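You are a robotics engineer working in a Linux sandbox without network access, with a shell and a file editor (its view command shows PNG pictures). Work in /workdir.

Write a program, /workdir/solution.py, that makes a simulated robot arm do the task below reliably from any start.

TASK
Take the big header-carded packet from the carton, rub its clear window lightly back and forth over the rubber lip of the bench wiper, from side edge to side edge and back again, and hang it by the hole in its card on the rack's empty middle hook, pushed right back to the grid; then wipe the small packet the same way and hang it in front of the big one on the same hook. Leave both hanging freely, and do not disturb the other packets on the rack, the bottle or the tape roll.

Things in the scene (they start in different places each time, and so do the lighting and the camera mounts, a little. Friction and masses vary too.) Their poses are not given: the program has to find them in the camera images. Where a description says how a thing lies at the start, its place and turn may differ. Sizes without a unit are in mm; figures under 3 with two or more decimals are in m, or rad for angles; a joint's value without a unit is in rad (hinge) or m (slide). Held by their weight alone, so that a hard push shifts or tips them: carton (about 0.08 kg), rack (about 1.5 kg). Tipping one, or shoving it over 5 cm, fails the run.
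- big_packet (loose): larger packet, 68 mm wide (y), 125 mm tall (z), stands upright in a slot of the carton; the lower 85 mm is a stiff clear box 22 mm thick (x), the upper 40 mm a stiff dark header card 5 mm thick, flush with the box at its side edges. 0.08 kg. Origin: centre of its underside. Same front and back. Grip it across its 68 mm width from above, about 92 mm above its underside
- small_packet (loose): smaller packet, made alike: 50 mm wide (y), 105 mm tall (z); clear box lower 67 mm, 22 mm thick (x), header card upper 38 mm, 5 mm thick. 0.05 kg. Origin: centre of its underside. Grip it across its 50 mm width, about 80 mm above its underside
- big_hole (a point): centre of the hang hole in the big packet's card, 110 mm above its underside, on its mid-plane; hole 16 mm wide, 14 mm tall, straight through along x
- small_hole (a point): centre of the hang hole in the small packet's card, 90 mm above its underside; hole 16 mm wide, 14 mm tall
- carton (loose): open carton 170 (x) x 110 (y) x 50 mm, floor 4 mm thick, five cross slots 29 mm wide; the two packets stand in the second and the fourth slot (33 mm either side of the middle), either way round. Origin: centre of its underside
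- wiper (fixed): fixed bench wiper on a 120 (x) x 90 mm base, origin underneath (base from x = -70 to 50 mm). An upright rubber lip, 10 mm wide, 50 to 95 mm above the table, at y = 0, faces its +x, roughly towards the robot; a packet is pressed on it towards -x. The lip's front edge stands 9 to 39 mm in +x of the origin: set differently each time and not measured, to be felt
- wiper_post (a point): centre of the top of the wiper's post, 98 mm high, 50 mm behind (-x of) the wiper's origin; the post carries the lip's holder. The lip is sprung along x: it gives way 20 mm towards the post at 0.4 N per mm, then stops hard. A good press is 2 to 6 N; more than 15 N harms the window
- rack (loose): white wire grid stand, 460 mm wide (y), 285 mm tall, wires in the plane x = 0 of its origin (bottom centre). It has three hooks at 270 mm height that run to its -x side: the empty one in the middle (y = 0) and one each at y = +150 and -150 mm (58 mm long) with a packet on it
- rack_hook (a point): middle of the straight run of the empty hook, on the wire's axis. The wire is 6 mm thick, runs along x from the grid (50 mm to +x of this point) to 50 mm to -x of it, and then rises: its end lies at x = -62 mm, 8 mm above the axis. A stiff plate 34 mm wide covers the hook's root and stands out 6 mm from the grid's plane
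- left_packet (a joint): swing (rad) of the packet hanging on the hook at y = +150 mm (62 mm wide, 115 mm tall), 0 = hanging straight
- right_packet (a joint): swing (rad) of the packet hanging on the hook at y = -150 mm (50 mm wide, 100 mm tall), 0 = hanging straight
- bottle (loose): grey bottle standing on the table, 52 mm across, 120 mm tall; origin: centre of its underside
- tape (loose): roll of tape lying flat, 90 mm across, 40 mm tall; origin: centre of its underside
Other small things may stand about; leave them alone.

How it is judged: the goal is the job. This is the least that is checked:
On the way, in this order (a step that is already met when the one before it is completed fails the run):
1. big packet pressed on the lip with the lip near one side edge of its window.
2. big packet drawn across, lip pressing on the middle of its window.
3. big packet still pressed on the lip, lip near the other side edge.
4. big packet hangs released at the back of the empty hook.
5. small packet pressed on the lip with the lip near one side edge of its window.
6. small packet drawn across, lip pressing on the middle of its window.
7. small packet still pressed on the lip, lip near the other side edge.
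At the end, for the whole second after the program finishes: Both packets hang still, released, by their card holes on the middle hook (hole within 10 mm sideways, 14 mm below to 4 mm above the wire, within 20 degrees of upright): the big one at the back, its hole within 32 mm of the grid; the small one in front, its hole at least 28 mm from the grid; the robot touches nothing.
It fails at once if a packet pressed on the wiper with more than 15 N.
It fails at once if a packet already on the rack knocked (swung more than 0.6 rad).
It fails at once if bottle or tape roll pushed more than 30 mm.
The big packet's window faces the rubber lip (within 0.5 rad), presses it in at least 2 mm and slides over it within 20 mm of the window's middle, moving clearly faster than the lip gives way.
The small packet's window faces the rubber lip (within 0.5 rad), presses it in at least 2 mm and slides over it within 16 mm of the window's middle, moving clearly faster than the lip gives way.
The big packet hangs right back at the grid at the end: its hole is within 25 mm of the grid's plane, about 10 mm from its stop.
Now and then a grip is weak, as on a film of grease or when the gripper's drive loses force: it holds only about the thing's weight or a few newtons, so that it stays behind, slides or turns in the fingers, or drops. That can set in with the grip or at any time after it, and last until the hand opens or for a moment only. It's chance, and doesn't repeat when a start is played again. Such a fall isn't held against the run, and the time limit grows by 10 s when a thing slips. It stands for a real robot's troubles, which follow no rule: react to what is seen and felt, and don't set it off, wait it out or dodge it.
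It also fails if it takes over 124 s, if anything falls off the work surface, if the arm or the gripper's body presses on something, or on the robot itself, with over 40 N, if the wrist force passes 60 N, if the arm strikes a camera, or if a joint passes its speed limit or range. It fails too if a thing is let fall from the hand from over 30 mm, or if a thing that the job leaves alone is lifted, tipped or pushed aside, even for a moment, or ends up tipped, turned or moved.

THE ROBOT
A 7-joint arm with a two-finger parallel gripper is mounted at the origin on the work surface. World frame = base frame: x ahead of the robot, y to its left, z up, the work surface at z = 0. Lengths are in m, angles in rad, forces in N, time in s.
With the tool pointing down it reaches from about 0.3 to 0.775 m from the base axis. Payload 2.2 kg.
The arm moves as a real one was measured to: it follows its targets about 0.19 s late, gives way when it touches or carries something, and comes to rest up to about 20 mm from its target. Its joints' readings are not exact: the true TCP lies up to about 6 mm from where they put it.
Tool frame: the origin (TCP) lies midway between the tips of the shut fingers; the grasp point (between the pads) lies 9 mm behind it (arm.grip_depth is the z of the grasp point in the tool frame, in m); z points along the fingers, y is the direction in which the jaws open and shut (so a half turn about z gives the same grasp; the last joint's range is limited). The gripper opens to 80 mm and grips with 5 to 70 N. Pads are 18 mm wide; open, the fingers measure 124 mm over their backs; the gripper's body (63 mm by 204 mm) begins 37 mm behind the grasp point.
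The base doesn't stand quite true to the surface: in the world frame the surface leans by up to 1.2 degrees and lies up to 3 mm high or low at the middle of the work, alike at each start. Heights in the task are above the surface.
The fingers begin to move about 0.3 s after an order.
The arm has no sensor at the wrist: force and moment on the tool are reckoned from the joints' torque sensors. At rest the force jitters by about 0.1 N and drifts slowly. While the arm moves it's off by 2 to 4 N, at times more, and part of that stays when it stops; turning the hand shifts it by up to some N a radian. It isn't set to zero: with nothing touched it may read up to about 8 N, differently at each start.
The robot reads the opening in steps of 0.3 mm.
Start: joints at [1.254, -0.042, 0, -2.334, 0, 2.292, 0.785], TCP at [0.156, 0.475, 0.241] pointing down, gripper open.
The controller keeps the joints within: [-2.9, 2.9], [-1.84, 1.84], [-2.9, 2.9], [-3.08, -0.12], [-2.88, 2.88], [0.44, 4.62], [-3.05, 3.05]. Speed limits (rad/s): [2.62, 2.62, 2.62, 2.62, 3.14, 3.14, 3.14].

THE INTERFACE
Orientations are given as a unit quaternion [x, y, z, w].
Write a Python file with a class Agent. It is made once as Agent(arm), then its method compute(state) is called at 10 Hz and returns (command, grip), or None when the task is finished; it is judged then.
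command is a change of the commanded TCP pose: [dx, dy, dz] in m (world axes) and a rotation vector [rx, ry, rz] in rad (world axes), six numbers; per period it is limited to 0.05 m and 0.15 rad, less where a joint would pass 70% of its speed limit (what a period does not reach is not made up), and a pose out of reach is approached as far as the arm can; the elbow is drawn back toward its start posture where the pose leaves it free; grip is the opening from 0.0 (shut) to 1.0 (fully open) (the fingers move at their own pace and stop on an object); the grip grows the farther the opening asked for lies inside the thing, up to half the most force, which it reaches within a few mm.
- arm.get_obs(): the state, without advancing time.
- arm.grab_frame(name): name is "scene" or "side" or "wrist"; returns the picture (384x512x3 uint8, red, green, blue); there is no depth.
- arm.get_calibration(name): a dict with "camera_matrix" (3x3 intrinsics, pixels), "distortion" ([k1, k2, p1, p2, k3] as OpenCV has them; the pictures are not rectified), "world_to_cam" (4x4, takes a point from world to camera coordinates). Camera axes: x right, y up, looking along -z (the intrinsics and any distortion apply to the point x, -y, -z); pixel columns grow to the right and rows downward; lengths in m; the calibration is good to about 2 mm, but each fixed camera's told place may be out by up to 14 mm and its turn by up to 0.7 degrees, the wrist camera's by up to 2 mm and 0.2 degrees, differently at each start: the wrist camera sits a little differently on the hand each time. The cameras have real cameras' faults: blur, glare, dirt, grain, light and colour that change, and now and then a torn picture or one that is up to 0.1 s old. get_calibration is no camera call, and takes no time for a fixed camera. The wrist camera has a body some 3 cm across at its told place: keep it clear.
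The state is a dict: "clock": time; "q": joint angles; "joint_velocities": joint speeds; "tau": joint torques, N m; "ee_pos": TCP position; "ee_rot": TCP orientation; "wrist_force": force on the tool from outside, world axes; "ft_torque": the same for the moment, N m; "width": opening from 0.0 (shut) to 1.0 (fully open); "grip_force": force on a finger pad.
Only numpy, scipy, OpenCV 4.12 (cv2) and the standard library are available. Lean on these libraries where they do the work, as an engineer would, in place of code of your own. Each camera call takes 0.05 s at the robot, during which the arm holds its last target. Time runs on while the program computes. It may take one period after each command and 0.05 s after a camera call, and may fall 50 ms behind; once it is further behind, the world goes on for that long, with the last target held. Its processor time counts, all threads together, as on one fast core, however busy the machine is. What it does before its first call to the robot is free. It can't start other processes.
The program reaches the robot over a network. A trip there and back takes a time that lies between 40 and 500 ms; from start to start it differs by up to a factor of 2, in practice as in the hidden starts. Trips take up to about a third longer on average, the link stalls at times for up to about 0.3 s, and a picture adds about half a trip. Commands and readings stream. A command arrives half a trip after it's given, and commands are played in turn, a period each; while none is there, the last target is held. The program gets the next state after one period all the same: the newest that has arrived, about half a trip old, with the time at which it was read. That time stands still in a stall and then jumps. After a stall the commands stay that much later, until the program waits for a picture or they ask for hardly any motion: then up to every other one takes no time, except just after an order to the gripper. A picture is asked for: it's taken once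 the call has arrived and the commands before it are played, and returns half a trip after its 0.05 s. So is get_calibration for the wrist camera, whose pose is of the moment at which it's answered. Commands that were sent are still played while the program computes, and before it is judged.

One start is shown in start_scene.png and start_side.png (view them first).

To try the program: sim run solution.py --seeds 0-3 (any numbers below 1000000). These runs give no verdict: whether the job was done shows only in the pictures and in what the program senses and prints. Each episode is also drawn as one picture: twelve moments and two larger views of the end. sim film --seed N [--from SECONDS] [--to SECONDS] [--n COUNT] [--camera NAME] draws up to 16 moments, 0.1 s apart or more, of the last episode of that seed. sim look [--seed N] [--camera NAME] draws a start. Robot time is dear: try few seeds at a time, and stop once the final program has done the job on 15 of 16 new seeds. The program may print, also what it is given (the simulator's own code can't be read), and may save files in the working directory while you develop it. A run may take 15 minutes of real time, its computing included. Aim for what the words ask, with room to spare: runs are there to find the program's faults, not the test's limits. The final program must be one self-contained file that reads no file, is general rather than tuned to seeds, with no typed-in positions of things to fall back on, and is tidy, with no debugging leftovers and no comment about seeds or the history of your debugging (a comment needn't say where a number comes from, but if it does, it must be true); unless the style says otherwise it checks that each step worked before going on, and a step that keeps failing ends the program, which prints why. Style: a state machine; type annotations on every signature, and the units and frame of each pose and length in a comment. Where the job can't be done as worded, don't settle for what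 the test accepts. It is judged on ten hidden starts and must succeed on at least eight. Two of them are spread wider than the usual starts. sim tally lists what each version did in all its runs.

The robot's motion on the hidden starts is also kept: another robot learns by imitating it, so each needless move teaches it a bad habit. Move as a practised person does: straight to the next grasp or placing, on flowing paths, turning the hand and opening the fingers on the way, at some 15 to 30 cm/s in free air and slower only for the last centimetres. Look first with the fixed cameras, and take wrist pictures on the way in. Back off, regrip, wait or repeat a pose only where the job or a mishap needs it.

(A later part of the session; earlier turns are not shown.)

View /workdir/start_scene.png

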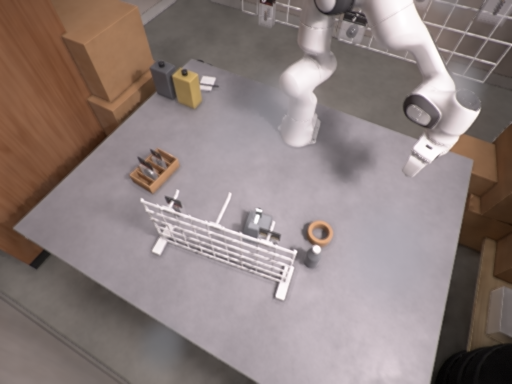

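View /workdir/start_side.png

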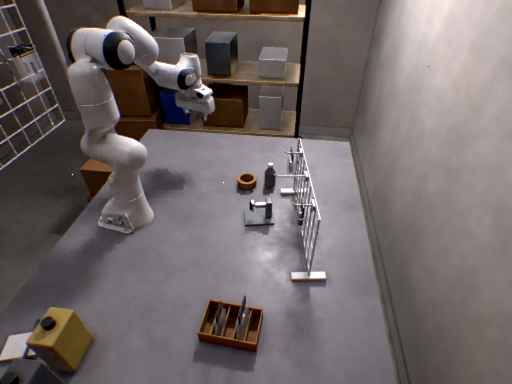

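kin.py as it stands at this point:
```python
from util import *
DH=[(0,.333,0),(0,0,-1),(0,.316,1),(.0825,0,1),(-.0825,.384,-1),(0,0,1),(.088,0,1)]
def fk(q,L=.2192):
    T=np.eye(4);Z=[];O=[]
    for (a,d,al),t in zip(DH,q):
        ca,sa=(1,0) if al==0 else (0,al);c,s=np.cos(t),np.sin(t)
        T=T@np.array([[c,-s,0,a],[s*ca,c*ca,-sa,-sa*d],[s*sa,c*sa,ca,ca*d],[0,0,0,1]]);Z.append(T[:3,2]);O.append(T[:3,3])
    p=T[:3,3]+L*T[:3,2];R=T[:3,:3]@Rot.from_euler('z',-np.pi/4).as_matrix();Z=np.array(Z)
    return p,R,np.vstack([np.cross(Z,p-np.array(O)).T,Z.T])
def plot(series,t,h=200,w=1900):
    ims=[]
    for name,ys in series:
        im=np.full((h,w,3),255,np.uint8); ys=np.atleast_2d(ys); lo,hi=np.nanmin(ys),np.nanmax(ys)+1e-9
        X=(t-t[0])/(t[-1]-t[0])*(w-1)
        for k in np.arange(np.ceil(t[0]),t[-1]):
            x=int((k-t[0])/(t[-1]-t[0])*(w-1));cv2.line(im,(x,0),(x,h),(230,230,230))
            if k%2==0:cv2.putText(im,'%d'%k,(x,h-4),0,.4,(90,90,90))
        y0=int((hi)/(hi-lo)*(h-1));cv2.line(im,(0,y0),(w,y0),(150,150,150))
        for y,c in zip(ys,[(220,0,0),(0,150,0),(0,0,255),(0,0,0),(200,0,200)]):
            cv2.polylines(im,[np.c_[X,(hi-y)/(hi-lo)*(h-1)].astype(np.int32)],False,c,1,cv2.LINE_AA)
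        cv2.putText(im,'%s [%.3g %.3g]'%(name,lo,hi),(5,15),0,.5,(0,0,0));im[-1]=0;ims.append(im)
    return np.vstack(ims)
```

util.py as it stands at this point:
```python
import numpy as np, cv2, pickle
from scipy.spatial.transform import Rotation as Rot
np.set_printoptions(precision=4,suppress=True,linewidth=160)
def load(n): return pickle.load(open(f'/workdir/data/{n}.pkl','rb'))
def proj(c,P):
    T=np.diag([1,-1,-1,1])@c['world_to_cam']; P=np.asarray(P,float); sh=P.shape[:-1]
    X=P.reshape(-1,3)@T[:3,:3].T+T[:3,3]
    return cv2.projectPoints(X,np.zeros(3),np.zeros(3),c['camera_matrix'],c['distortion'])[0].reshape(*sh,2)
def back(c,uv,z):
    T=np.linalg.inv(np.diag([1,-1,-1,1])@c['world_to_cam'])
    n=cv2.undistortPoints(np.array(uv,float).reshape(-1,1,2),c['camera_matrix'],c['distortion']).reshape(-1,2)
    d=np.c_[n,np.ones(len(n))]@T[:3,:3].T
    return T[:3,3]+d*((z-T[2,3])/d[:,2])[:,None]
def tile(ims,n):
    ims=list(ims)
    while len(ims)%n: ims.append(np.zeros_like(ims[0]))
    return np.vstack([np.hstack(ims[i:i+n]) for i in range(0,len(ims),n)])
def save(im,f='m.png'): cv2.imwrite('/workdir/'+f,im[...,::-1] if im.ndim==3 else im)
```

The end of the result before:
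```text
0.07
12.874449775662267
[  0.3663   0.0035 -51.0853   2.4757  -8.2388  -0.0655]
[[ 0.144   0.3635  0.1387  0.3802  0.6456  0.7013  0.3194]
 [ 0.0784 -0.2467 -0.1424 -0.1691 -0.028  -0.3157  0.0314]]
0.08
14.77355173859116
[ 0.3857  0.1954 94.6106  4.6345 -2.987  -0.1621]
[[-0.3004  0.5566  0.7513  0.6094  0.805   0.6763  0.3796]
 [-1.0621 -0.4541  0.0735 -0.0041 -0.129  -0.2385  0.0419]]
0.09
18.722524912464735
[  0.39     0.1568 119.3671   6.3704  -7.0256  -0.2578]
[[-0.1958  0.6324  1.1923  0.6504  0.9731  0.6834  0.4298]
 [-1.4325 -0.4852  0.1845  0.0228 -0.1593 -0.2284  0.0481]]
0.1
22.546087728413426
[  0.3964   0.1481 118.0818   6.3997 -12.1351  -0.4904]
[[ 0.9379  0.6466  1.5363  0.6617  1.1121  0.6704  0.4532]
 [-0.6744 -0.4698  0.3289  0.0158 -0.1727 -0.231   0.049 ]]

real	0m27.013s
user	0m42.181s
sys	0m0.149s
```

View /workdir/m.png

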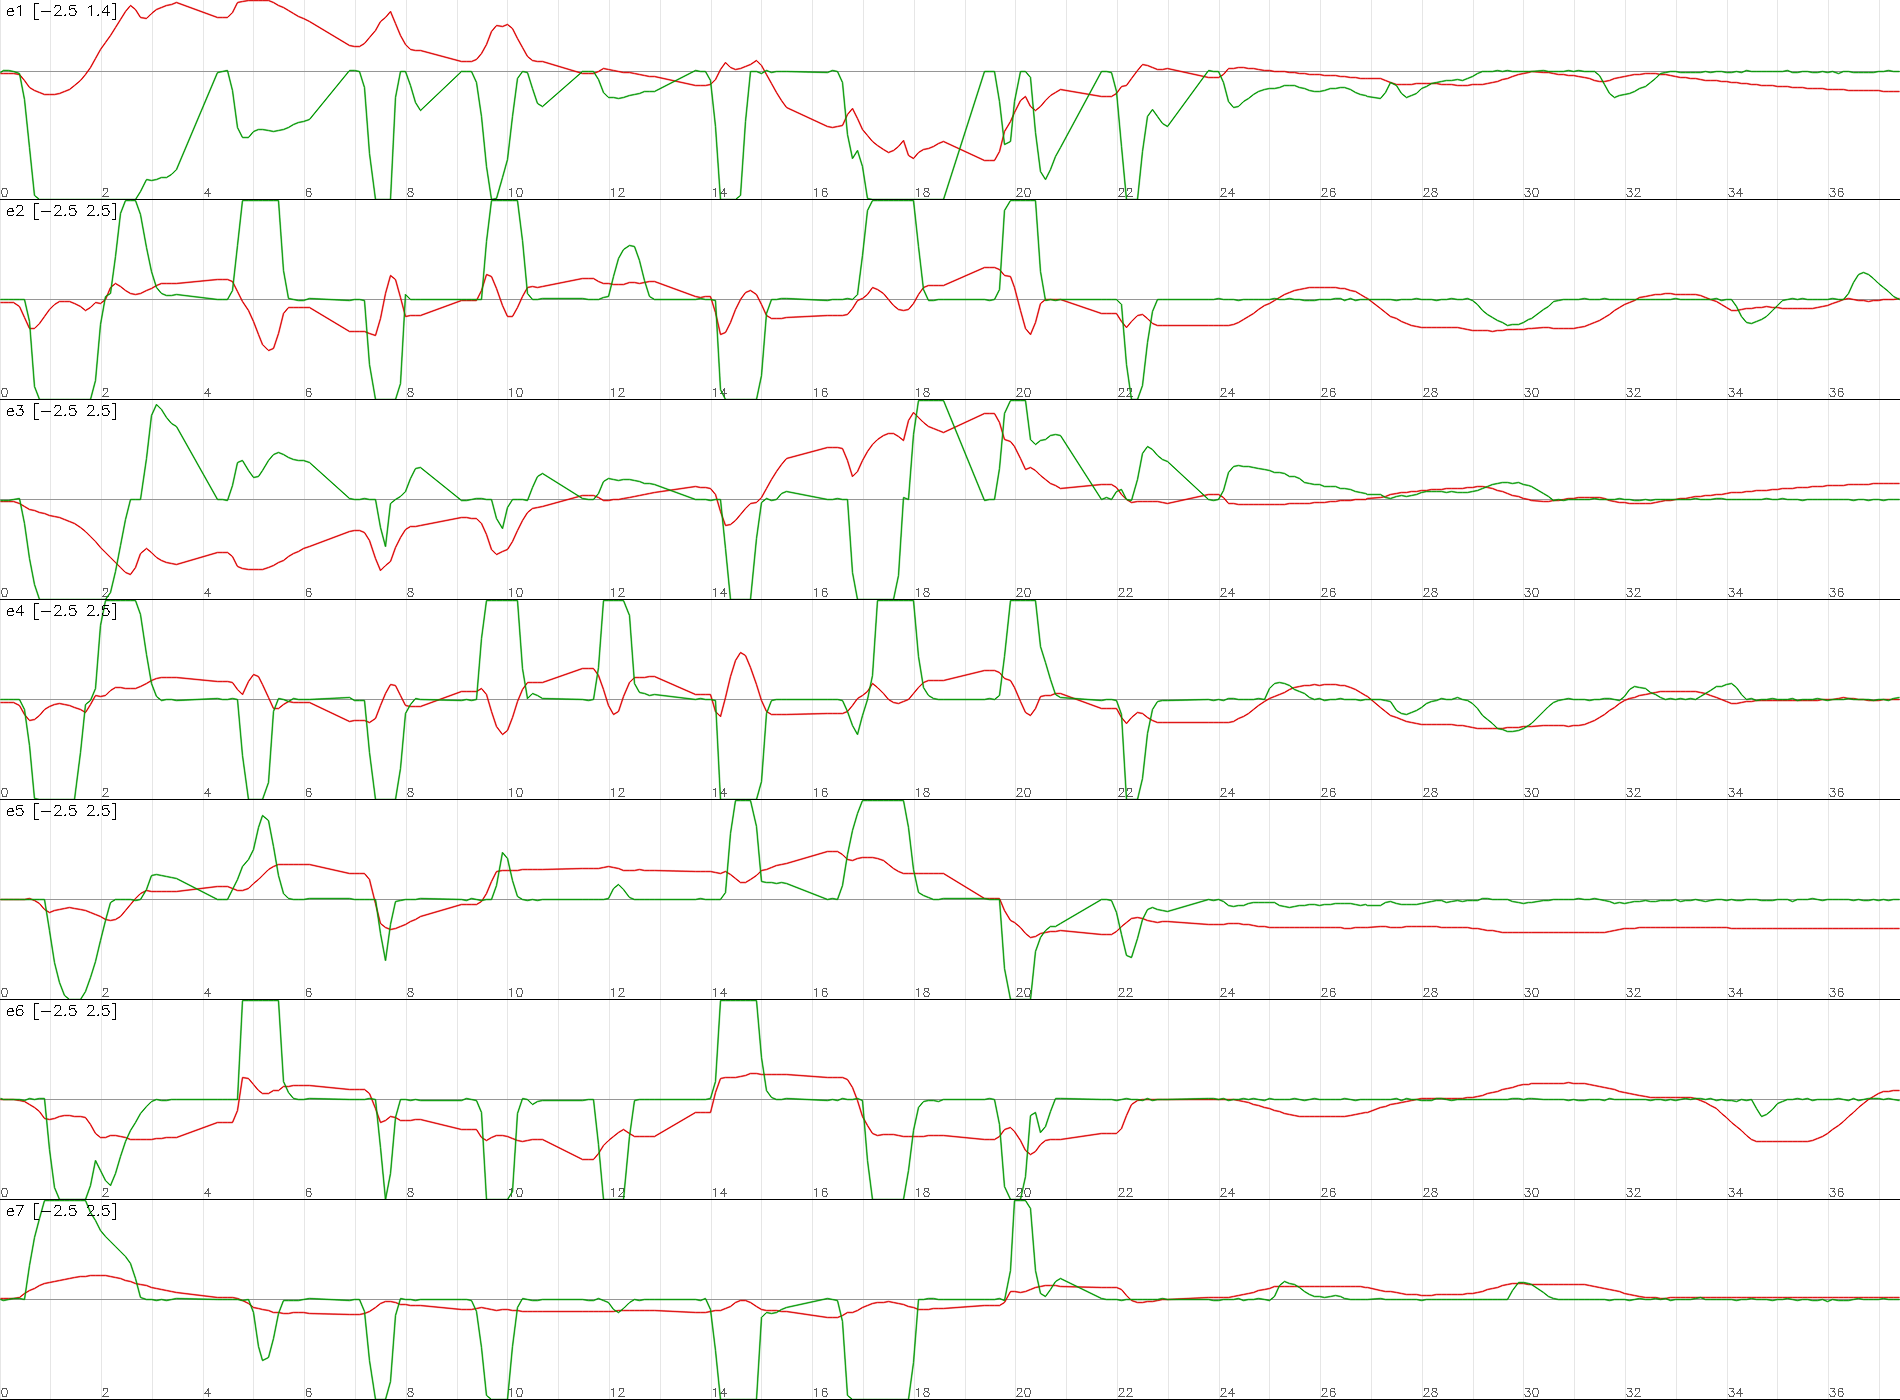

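```bash
cd /workdir; which gcc cc; cat > an4.py <<'E'
import os;os.environ['OPENBLAS_NUM_THREADS']='1'
from kin import *
import sys
from scipy.optimize import least_squares
def frames(q):
    T=np.eye(4);o=[]
    for (a,d,al),t in zip(DH,q):
        ca,sa=(1,0) if al==0 else (0,al);c,s=np.cos(t),np.sin(t)
        T=T@np.array([[c,-s,0,a],[s*ca,c*ca,-sa,-sa*d],[s*sa,c*sa,ca,ca*d],[0,0,0,1]]);o.append(T)
    return o
MS=[(2.9,(0,0,-.05)),(2.9,(0,-.07,.02)),(2.2,(.04,.02,-.04)),(2.2,(-.05,.07,.03)),(2.2,(0,.04,-.11)),(1.7,(.06,-.01,-.01)),(1.4,(0,0,.11))]
def mass(q):
    F=frames(q);M=np.zeros((7,7))
    for i,(m,c) in enumerate(MS):
        p=F[i][:3,:3]@c+F[i][:3,3];Z=np.array([f[:3,2]*(k<=i) for k,f in enumerate(F)]);Jv=np.cross(Z,p-np.array([f[:3,3] for f in F]));M+=m*Jv@Jv.T+.008*Z@Z.T
    return M
class Data:
  def __init__(s,L,k=.075):
    s.Q=Q=np.array([l[0]['q'] for l in L]);s.t=t=np.array([l[0]['clock'] for l in L]);tc=t.copy()
    for i in range(6,-1,-1): tc[i]=tc[i+1]-.1
    for i in range(7,len(t)): tc[i]=max(tc[i],tc[i-1]+.1)
    s.tc=tc;q=Q[0].copy();Qc=[]
    for st,p,r in L:
        for it in range(3):
            pp,R,J=fk(q);e=np.r_[p-pp,(Rot.from_quat(r)*Rot.from_matrix(R).inv()).as_rotvec()];Ji=np.linalg.pinv(J)
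            q=q+Ji@e+(np.eye(7)-Ji@J)[:,2]*(-q[2])*k*(it==0)
        Qc.append(q)
    s.Qc=np.array(Qc);s.ts=np.arange(0,t[-1]+.02,.02)
    s.Qi=np.array([np.interp(s.ts,t,Q[:,j]) for j in range(7)]).T
    s.J=np.array([fk(q,.107)[2] for q in s.Qi]);s.M=np.array([mass(q) for q in s.Qi]);s.Jt=np.array([fk(q)[2] for q in Q])
    s.P=np.array([l[0]['ee_pos'] for l in L]);s.R=Rot.from_quat([l[0]['ee_rot'] for l in L])
Kq=np.array([40,30,50,25,35,25,10.]);Dq=np.array([4,6,5,5,3,2,1.])
def sim(d,X):
    B=len(X);dt=.02;I=np.eye(7)
    U=np.array([[np.interp(d.ts-x[0],np.c_[d.tc,d.tc+.0999].ravel(),np.c_[np.r_[d.Qc[0,j],d.Qc[:-1,j]],d.Qc[:,j]].ravel()) for j in range(7)] for x in X]).transpose(2,0,1)
    kx=np.repeat(X[:,1:3],3,1);dx=np.repeat(X[:,3:5],3,1);f=X[:,7:14];b=X[:,14:21]
    q=np.tile(d.Q[0],(B,1));v=q*0;o=[]
    for u,J,M in zip(U,d.J,d.M):
        K=(J.T*kx[:,None,:])@J+np.diag(Kq);D=(J.T*dx[:,None,:])@J+np.diag(Dq)*X[:,5,None,None]+I*X[:,21,None,None];Mm=M+I*X[:,6,None,None]
        A=Mm/dt+D+K*dt;z=(Mm@v[...,None]/dt+K@(u-q)[...,None])[...,0]+b
        for it in range(6):
            for j in range(7):
                w=z[:,j]-(A[:,j]*v).sum(1)+A[:,j,j]*v[:,j];v[:,j]=np.sign(w)*np.maximum(abs(w)-f[:,j],0)/A[:,j,j]
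        q=q+v*dt;o.append(q)
    o=np.array(o);i=np.minimum((d.t/dt).astype(int),len(o)-2);a=(d.t/dt-i)[:,None,None];E=o[i]*(1-a)+o[i+1]*a-d.Q[:,None]
    return np.einsum('tij,tbj->bti',d.Jt,E)*[1,1,1,.2,.2,.2],E[:,0]
def fit(d,x0,n=14):
    sc=np.r_[.01,30,1,2,.2,.05,.02,[.04]*14,.1]
    r=least_squares(lambda x:sim(d,x[None])[0].ravel()*1e3,x0,lambda x:(lambda E:((E[1:]-E[0]).reshape(len(x),-1)/sc[:,None]).T*1e3)(sim(d,np.vstack([x,x+np.diag(sc)]))[0]),loss='soft_l1',x_scale=sc,max_nfev=n,bounds=(np.r_[[0]*14,[-9]*7,0],np.inf))
    return r
x0=np.r_[.25,750,15,37,2,1,.1,.6,1.2,.8,1.2,1,.8,.4,[0]*7,.1]
if __name__=='__main__':
    d=Data(load('p1_0')['log']);r=fit(d,x0,25);print(r.cost,r.x[:7],r.x[7:14],r.x[14:],sep='\n');E=r.fun.reshape(-1,6);print(np.median(abs(E),0))
    save(plot([('p',np.clip(E[:,:3].T,-8,8)),('r',np.clip(E[:,3:].T,-8,8)),('q',np.clip(sim(d,r.x[None])[1].T[[0,1,2,3,5]],-.05,.05))],d.t,300))
E
time python3 an4.py
```

View /workdir/m.png

```text
345.5614705557441
[  0.3489 356.3133  15.3763  25.8019   1.7093   0.8912   0.0664]
[0.3607 1.2005 0.7519 0.9348 0.7793 0.8658 0.4642]
[ 0.0965  0.8021  0.4824 -0.3818 -0.0104  0.0702 -0.0594  0.    ]
[0.3493 0.3004 0.356  0.1732 0.1239 0.0778]
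which: no gcc in (/usr/local/sbin:/usr/local/bin:/usr/sbin:/usr/bin:/sbin:/bin)
which: no cc in (/usr/local/sbin:/usr/local/bin:/usr/sbin:/usr/bin:/sbin:/bin)

real	0m23.596s
user	0m23.456s
sys	0m0.077s
```

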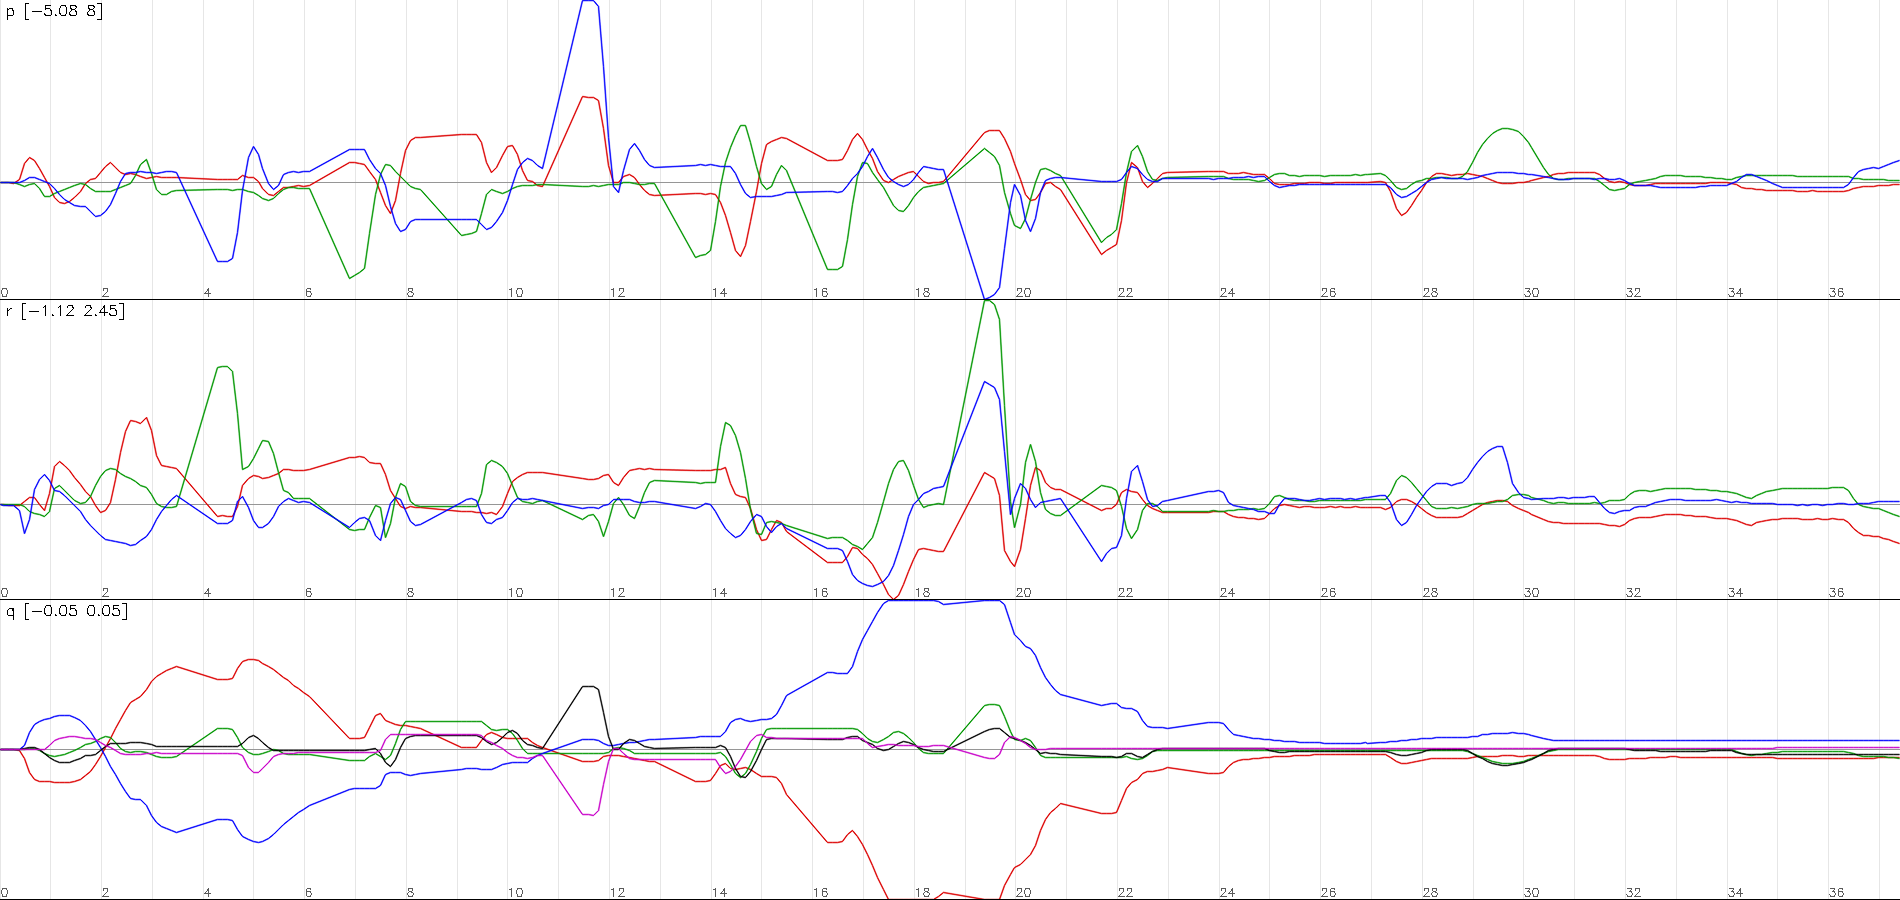

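```bash
cd /workdir; cat > z.py <<'E'
from util import *
d=load('p1_0')['pics']
def crop(i,x0,y0,w,h,f):
    im=cv2.resize(d[i][0][y0:y0+h,x0:x0+w],None,fx=f,fy=f,interpolation=cv2.INTER_CUBIC)
    for x in range(x0-x0%10+10,x0+w,10):
        cv2.line(im,(int((x-x0+.5)*f),0),(int((x-x0+.5)*f),8),(255,0,0)); 
        if x%20==0: cv2.putText(im,str(x),(int((x-x0+.5)*f)-12,22),0,.4,(255,0,0))
    for y in range(y0-y0%10+10,y0+h,10):
        cv2.line(im,(0,int((y-y0+.5)*f)),(8,int((y-y0+.5)*f)),(255,0,0)); 
        if y%20==0: cv2.putText(im,str(y),(10,int((y-y0+.5)*f)+4),0,.4,(255,0,0))
    return im
save(np.vstack([np.hstack([crop(0,205,0,120,140,5),crop(1,180,0,150,175,4),crop(3,125,80,120,140,5)]),np.hstack([crop(5,60,160,120,140,5),crop(2,130,0,150,175,4),crop(4,140,100,120,140,5)])]))
save(cv2.resize(d[5][0][:230],None,fx=3.6,fy=3.6,interpolation=cv2.INTER_CUBIC),'m2.png')
E
python3 z.py
```

View /workdir/m.png

View /workdir/m2.png

View /workdir/pics/film_35_0.png

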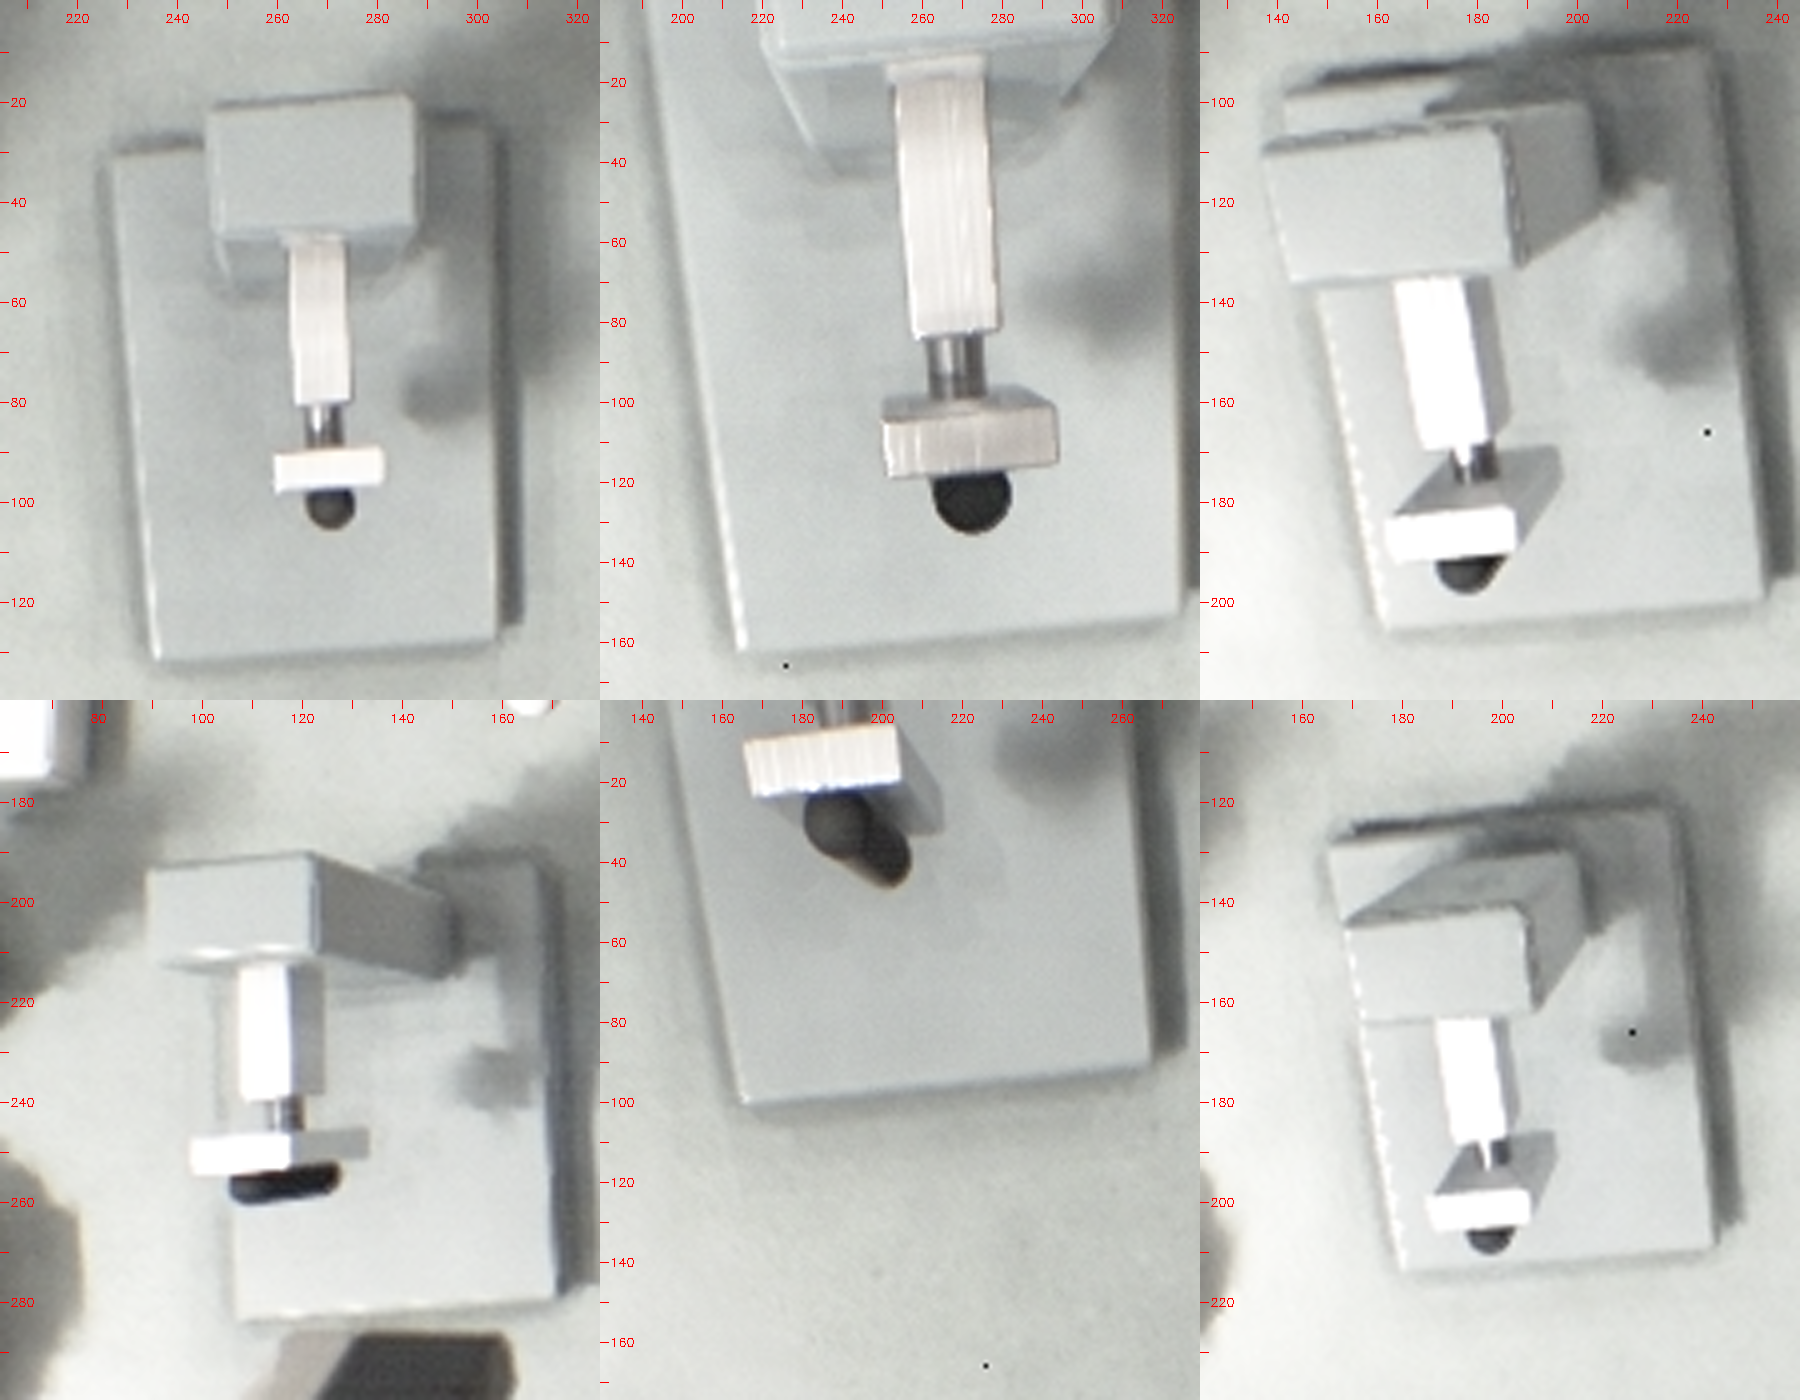

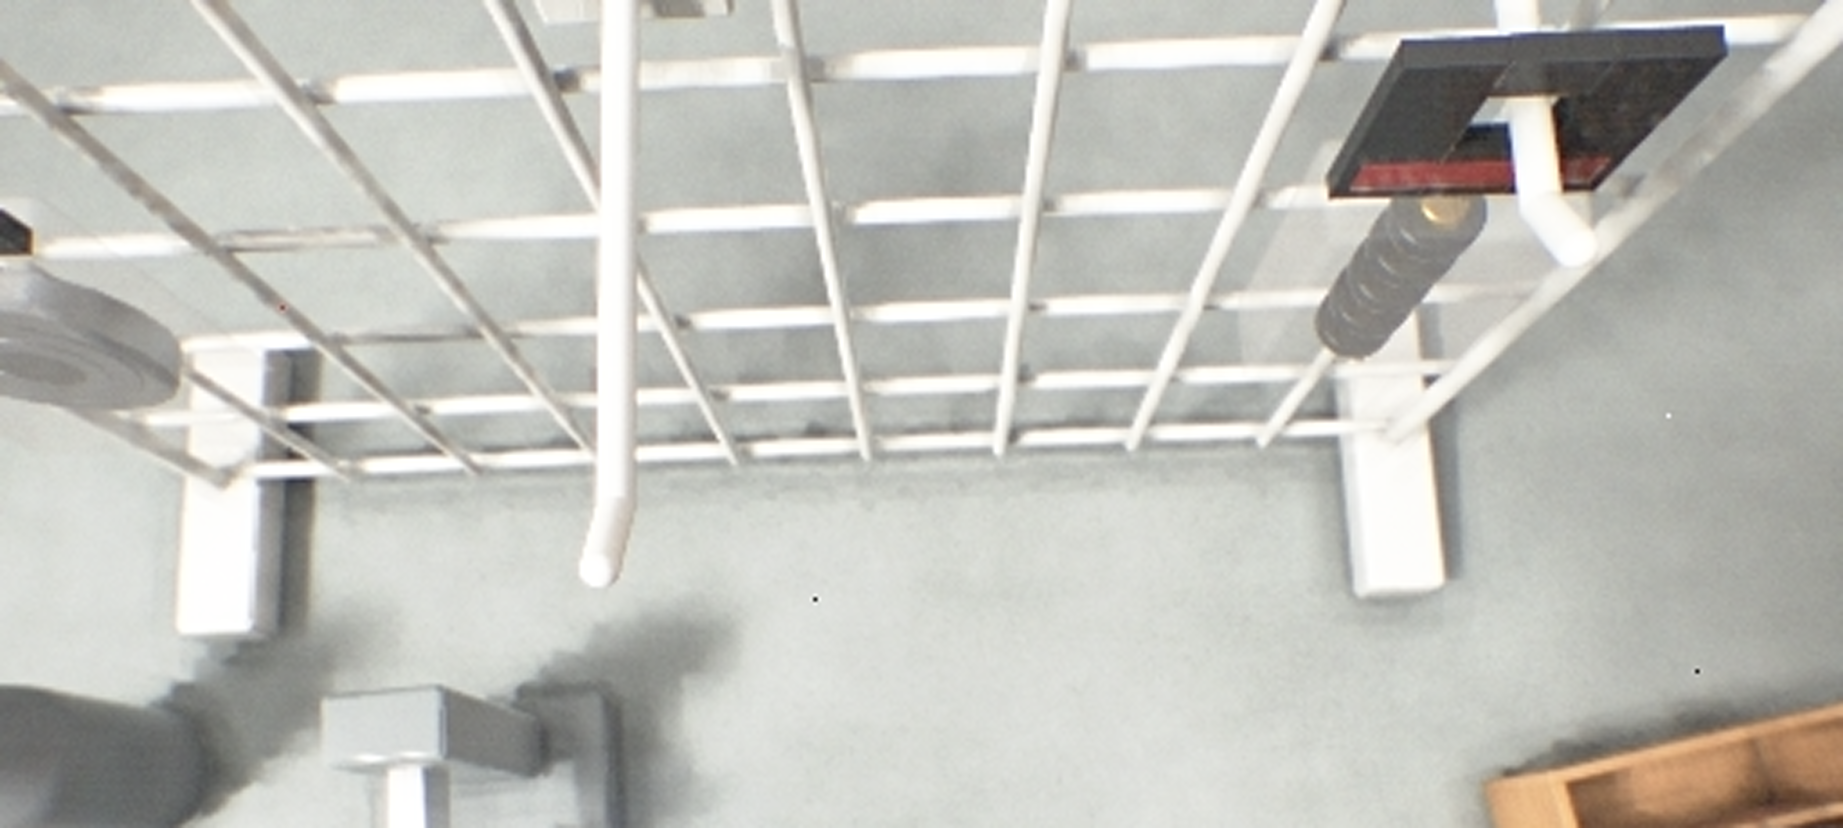

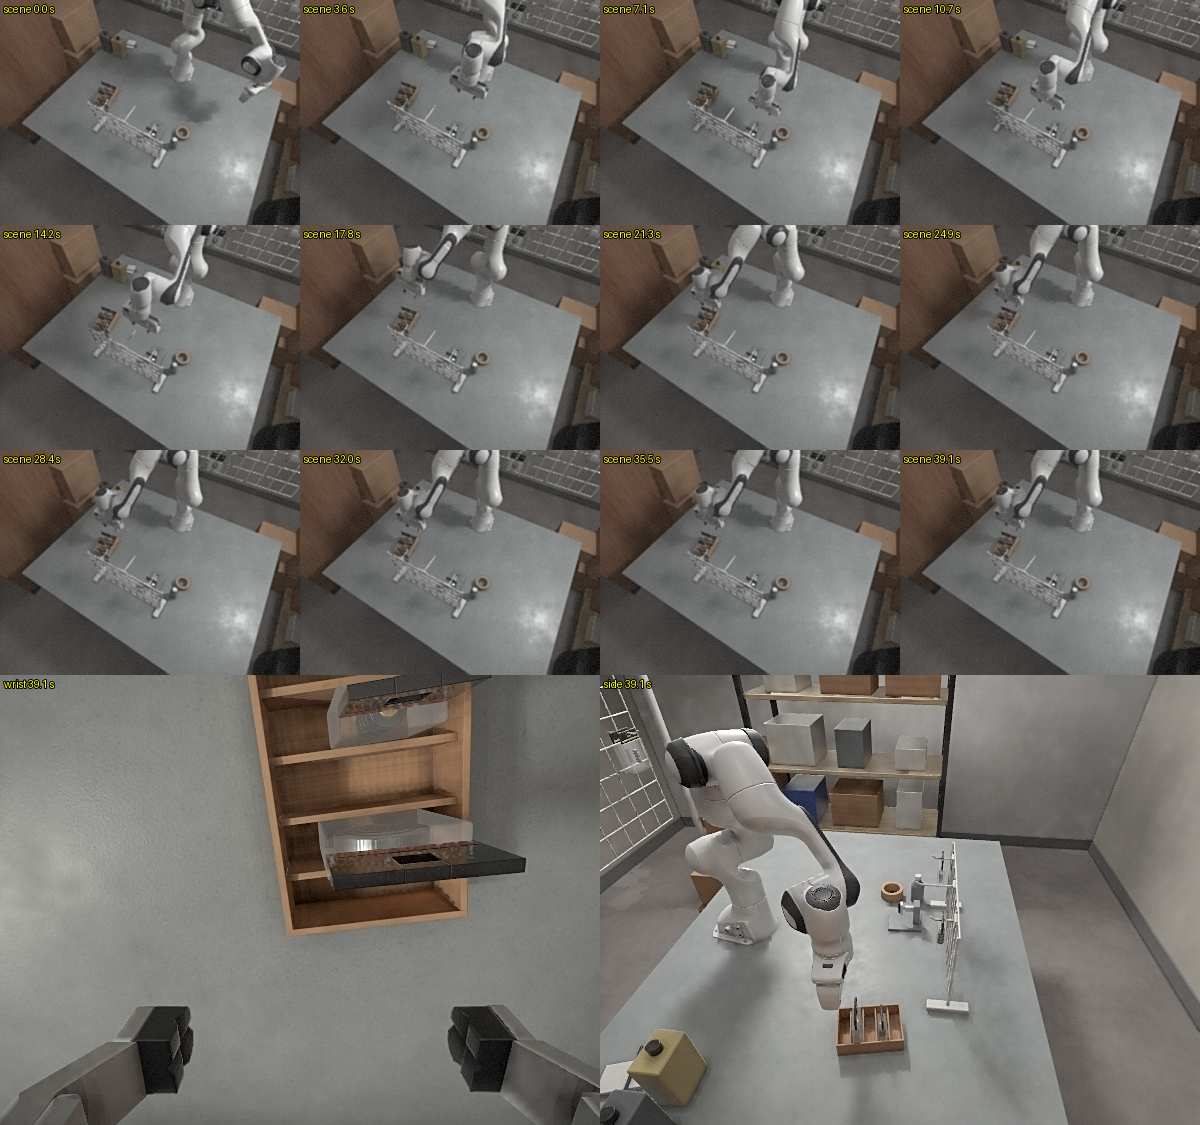

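```bash
cd /workdir; cat > tri.py <<'E'
from util import *
from scipy.optimize import least_squares
d=load('p1_0')['pics']
org={0:(205,0,5,0,0),1:(180,0,4,600,0),3:(125,80,5,1200,0),5:(60,160,5,0,700),2:(130,0,4,600,700),4:(140,100,5,1200,700)}
def px(i,x,y): a=org[i];return [(x-a[3])/a[2]+a[0]-.5,(y-a[4])/a[2]+a[1]-.5]
def tri(o):
    r=least_squares(lambda P:np.concatenate([proj(d[i][1],P)-uv for i,uv in o.items()]),[.5,0,.05]);return r.x,abs(r.fun).max()
pts={'baseFL':{0:(155,660),1:(735,652),3:(1385,633),5:(238,1323),2:(742,1107),4:(1400,1273)},
'baseFR':{0:(497,640),1:(1180,612),3:(1763,598),5:(555,1297),2:(1152,1063),4:(1715,1245)},
'baseBR':{0:(490,123),3:(1715,50),5:(537,862),4:(1665,807)},
'postBL':{0:(207,107),3:(1260,153),5:(147,868),4:(1343,925)},
'postBR':{0:(415,93),3:(1503,127),5:(315,853),4:(1528,905)},
'postFR':{0:(418,226),3:(1521,267),5:(318,958),4:(1538,1012)},
'barFL':{0:(295,405),1:(912,337),3:(1423,451),5:(240,1102),4:(1450,1143)},
'barFR':{0:(351,401),1:(999,330),3:(1487,443),5:(297,1097),4:(1503,1138)},
'plFL':{0:(275,492),1:(887,478),3:(1393,562),5:(191,1176),2:(751,799),4:(1433,1230)},
'plFR':{0:(385,483),1:(1059,462),3:(1518,552),5:(293,1171),2:(902,784),4:(1531,1223)},
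'plBR':{0:(383,447),1:(1056,407),3:(1512,506),5:(292,1132),2:(896,724),4:(1528,1188)},
'plBRlow':{3:(1560,446),5:(367,1127),4:(1555,1131)},
'lip':{0:(330,504),1:(972,494),3:(1463,566),5:(250,1183),2:(838,820),4:(1488,1232)}}
P={k:tri({i:px(i,*v) for i,v in o.items()}) for k,o in pts.items()}
a,b=P['baseFL'][0],P['baseFR'][0];y=(a-b)/np.linalg.norm(a-b);x=np.cross(y,[0,0,1]);o=(a+b)/2+.05*x;o[2]=0;print(o,x)
for k,(p,e) in P.items():print(k,np.round(np.array([(p-o)@x,(p-o)@y,p[2]])*1e3,1),round(e,1))
s=lambda x,y:[x/3.6-.5,y/3.6-.5]; m=lambda x,y:[x/1.3,y/1.3]
print('tip',tri({5:s(597,568),4:m(1145-666,784-499),3:m(630,733-499)}))
print('knee',tri({5:s(614,500),4:m(1142-666,749-499),3:m(611,661-499)}))
F=[tri({5:s(*u),4:m(v[0]-666,v[1]-499)})[0] for u,v in [((1357,597),(1272,617)),((1445,590),(1311,613))]];print(F)
print(back(d[5][1],[s(178,633),s(248,632),s(1357,597),s(1445,590)],.014))
print(back(d[5][1],[s(*u) for u in [(225,478),(347,474),(472,470),(737,462),(866,457),(999,452),(1131,447),(1263,441),(1395,436)]],.014))
save(tile([p[0] for p in d[4:6]],2))
E
python3 tri.py
```

```text
[0.5176 0.0748 0.    ] [ 0.9969  0.0791 -0.    ]
baseFL [-50.   44.6   6.7] 3.3
baseFR [-50.  -44.6   6.7] 3.1
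baseBR [ 68.5 -48.9  14.9] 2.6
postBL [ 60.1  14.3 101. ] 3.1
postBR [ 60.2 -23.3 100.3] 2.7
postFR [ 38.  -22.4  98.3] 3.6
barFL [ 8.8  5.3 79.7] 3.8
barFR [ 8.6 -6.3 77.3] 3.4
plFL [-6.9 10.7 94.6] 4.3
plFR [ -7.1 -10.8  93.4] 4.6
plBR [  0.2 -10.9  93.2] 4.6
plBRlow [ -2.7 -14.   50.4] 1.6
lip [-10.2  -0.1  89.9] 4.3
tip (array([ 0.5695, -0.0474,  0.2797]), np.float64(3.9982137031440175))
knee (array([ 0.5813, -0.0469,  0.2721]), np.float64(5.4446743243104265))
[array([ 0.6232, -0.26  ,  0.014 ]), array([ 0.626 , -0.2937,  0.0178])]
[[ 0.6108  0.2     0.014 ]
 [ 0.611   0.1722  0.014 ]
 [ 0.6219 -0.2589  0.014 ]
 [ 0.6246 -0.2935  0.014 ]]
[[ 0.6735  0.1864  0.014 ]
 [ 0.6746  0.1373  0.014 ]
 [ 0.6756  0.0871  0.014 ]
 [ 0.6777 -0.0182  0.014 ]
 [ 0.6792 -0.069   0.014 ]
 [ 0.6809 -0.1212  0.014 ]
 [ 0.6827 -0.1731  0.014 ]
 [ 0.685  -0.2254  0.014 ]
 [ 0.687  -0.2779  0.014 ]]
```

```bash
cd /workdir; cat >> tri.py <<'E'
from kin import fk
obs={k:{i:px(i,*v) for i,v in o.items()} for k,o in pts.items()}
obs['tip']={5:s(597,568),4:m(1145-666,784-499),3:m(630,733-499)}
obs['knee']={5:s(614,500),4:m(1142-666,749-499),3:m(611,661-499)}
obs['f1']={5:s(1357,597),4:m(1272-666,617-499)};obs['f2']={5:s(1445,590),4:m(1311-666,613-499)}
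X0=np.array([tri(o)[0] for o in obs.values()])
def pose(q):
    p,R,_=fk(q);T=np.eye(4);T[:3,:3]=R;T[:3,3]=p;return T
TC=np.linalg.inv(d[0][1]['world_to_cam']@pose(d[0][3]['q']))
for mode in range(4):
  def f(x):
    D=np.eye(4);D[:3,3]=x[:3];D[:3,:3]=Rot.from_rotvec(x[3:6]).as_matrix();r=[]
    C={i:dict(d[i][1],world_to_cam=np.linalg.inv(pose(d[i][3]['q']+x[6:13]+x[13+7*i:20+7*i])@TC@D)) for i in range(6)}
    for o,P in zip(obs.values(),x[55:].reshape(-1,3)):
        r+=[proj(C[i],P)-uv for i,uv in o.items()]
    return np.r_[np.concatenate(r),x[:3]/.004,x[3:6]/.006,x[6:13]/(.01 if mode&1 else 1e-5),x[13:55]/(.004 if mode&2 else 1e-5)]
  r=least_squares(f,np.r_[np.zeros(55),X0.ravel()],x_scale='jac');print(mode,r.cost,np.std(r.fun[:-55]),r.x[:13]*1e3)
  if mode&2: print(np.round(r.x[13:55].reshape(6,7)*1e3,1))
  P=dict(zip(obs,r.x[55:].reshape(-1,3)))
  a,b=P['baseFL'],P['baseFR'];x=P['postBL']+P['postBR']-P['plFL']-P['plFR'];x[2]=0;x/=np.linalg.norm(x);y=np.cross([0,0,1],x);o=(a+b)/2+.05*x;o[2]=0
  if mode==3:
    for k,p in P.items():print(k,np.round(np.array([(p-o)@x,(p-o)@y,p[2]])*1e3,1),p)
E
python3 tri.py | tail -38
```

```text
 [ 0.6792 -0.069   0.014 ]
 [ 0.6809 -0.1212  0.014 ]
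 [ 0.6827 -0.1731  0.014 ]
 [ 0.685  -0.2254  0.014 ]
 [ 0.687  -0.2779  0.014 ]]
0 50.61442417471054 0.5959827715675389 [ -1.4773 -13.2079  -7.9585   2.9531  31.6984 -13.0311  -0.      -0.       0.       0.0001   0.0004   0.0001   0.0001]
1 15.080356532299 0.4109551377906136 [-0.1345 -0.9793  0.7892  1.9764  0.6326 -3.615  -0.     -0.0914 -3.5086 -2.876  16.3651  6.0536  9.9637]
2 14.053890136602334 0.37888171411776095 [-0.1284  1.3613 -2.5332  2.4136  4.2758 -4.6977 -0.      0.     -0.     -0.      0.      0.      0.    ]
[[ 1.7 -0.3  1.1 -1.6  2.  -1.2 -0. ]
 [-2.   1.3 -2.  -2.  -1.8 -1.2 -0.6]
 [-2.7  0.4 -2.4 -0.4 -0.2 -0.4  0.7]
 [ 0.4 -1.5  0.4  0.3  1.2  1.4  0.4]
 [ 2.3  0.8  2.3  1.1  1.4  1.3  0.6]
 [ 0.3 -0.4  0.1  2.   1.4  0.3  1.4]]
3 12.20201088222328 0.37670037031008896 [-0.0715  0.6185 -1.3568  1.4931  1.4693 -1.8699  0.      0.6626 -1.5801 -1.5045 10.1778  1.8831  6.2344]
[[ 0.6 -0.5  0.4 -0.6  0.9 -0.5  0. ]
 [-0.7  1.  -0.8 -1.  -1.4 -0.7 -0.7]
 [-1.1  0.1 -1.  -0.2  0.4 -0.1  0.5]
 [ 0.1 -1.4  0.   0.   0.8  0.8 -0. ]
 [ 1.   0.9  1.   0.7  0.3  0.7  0.3]
 [ 0.2  0.   0.2  0.8  0.6  0.1  0.8]]
baseFL [-50.5  43.9   9.3] [0.4666 0.1165 0.0093]
baseFR [-49.5 -43.9   9.6] [0.4722 0.0289 0.0096]
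baseBR [ 69.5 -44.3  10.1] [0.5911 0.0348 0.0101]
postBL [60.  18.2 98.1] [0.5783 0.0967 0.0981]
postBR [ 60.6 -19.5  96.5] [0.5808 0.059  0.0965]
postFR [ 38.3 -19.   95. ] [0.5586 0.0584 0.095 ]
barFL [ 7.8  5.4 83.4] [0.5268 0.0811 0.0834]
barFR [ 7.8 -5.9 80.9] [0.5274 0.0699 0.0809]
plFL [-8.2  9.9 95. ] [0.5106 0.0848 0.095 ]
plFR [ -8.2 -11.3  94.1] [0.5118 0.0636 0.0941]
plBR [ -0.9 -11.3  93.6] [0.519  0.064  0.0936]
plBRlow [ -0.2 -12.1  53.8] [0.5198 0.0633 0.0538]
lip [-11.3  -0.7  90.6] [0.5081 0.0741 0.0906]
tip [  44.  -124.3  279.2] [ 0.5699 -0.0464  0.2792]
knee [  55.6 -124.6  271.6] [ 0.5814 -0.0461  0.2716]
f1 [  84.7 -338.2    6.8] [ 0.6218 -0.2579  0.0068]
f2 [  85.2 -372.4   10. ] [ 0.6241 -0.292   0.01  ]
```

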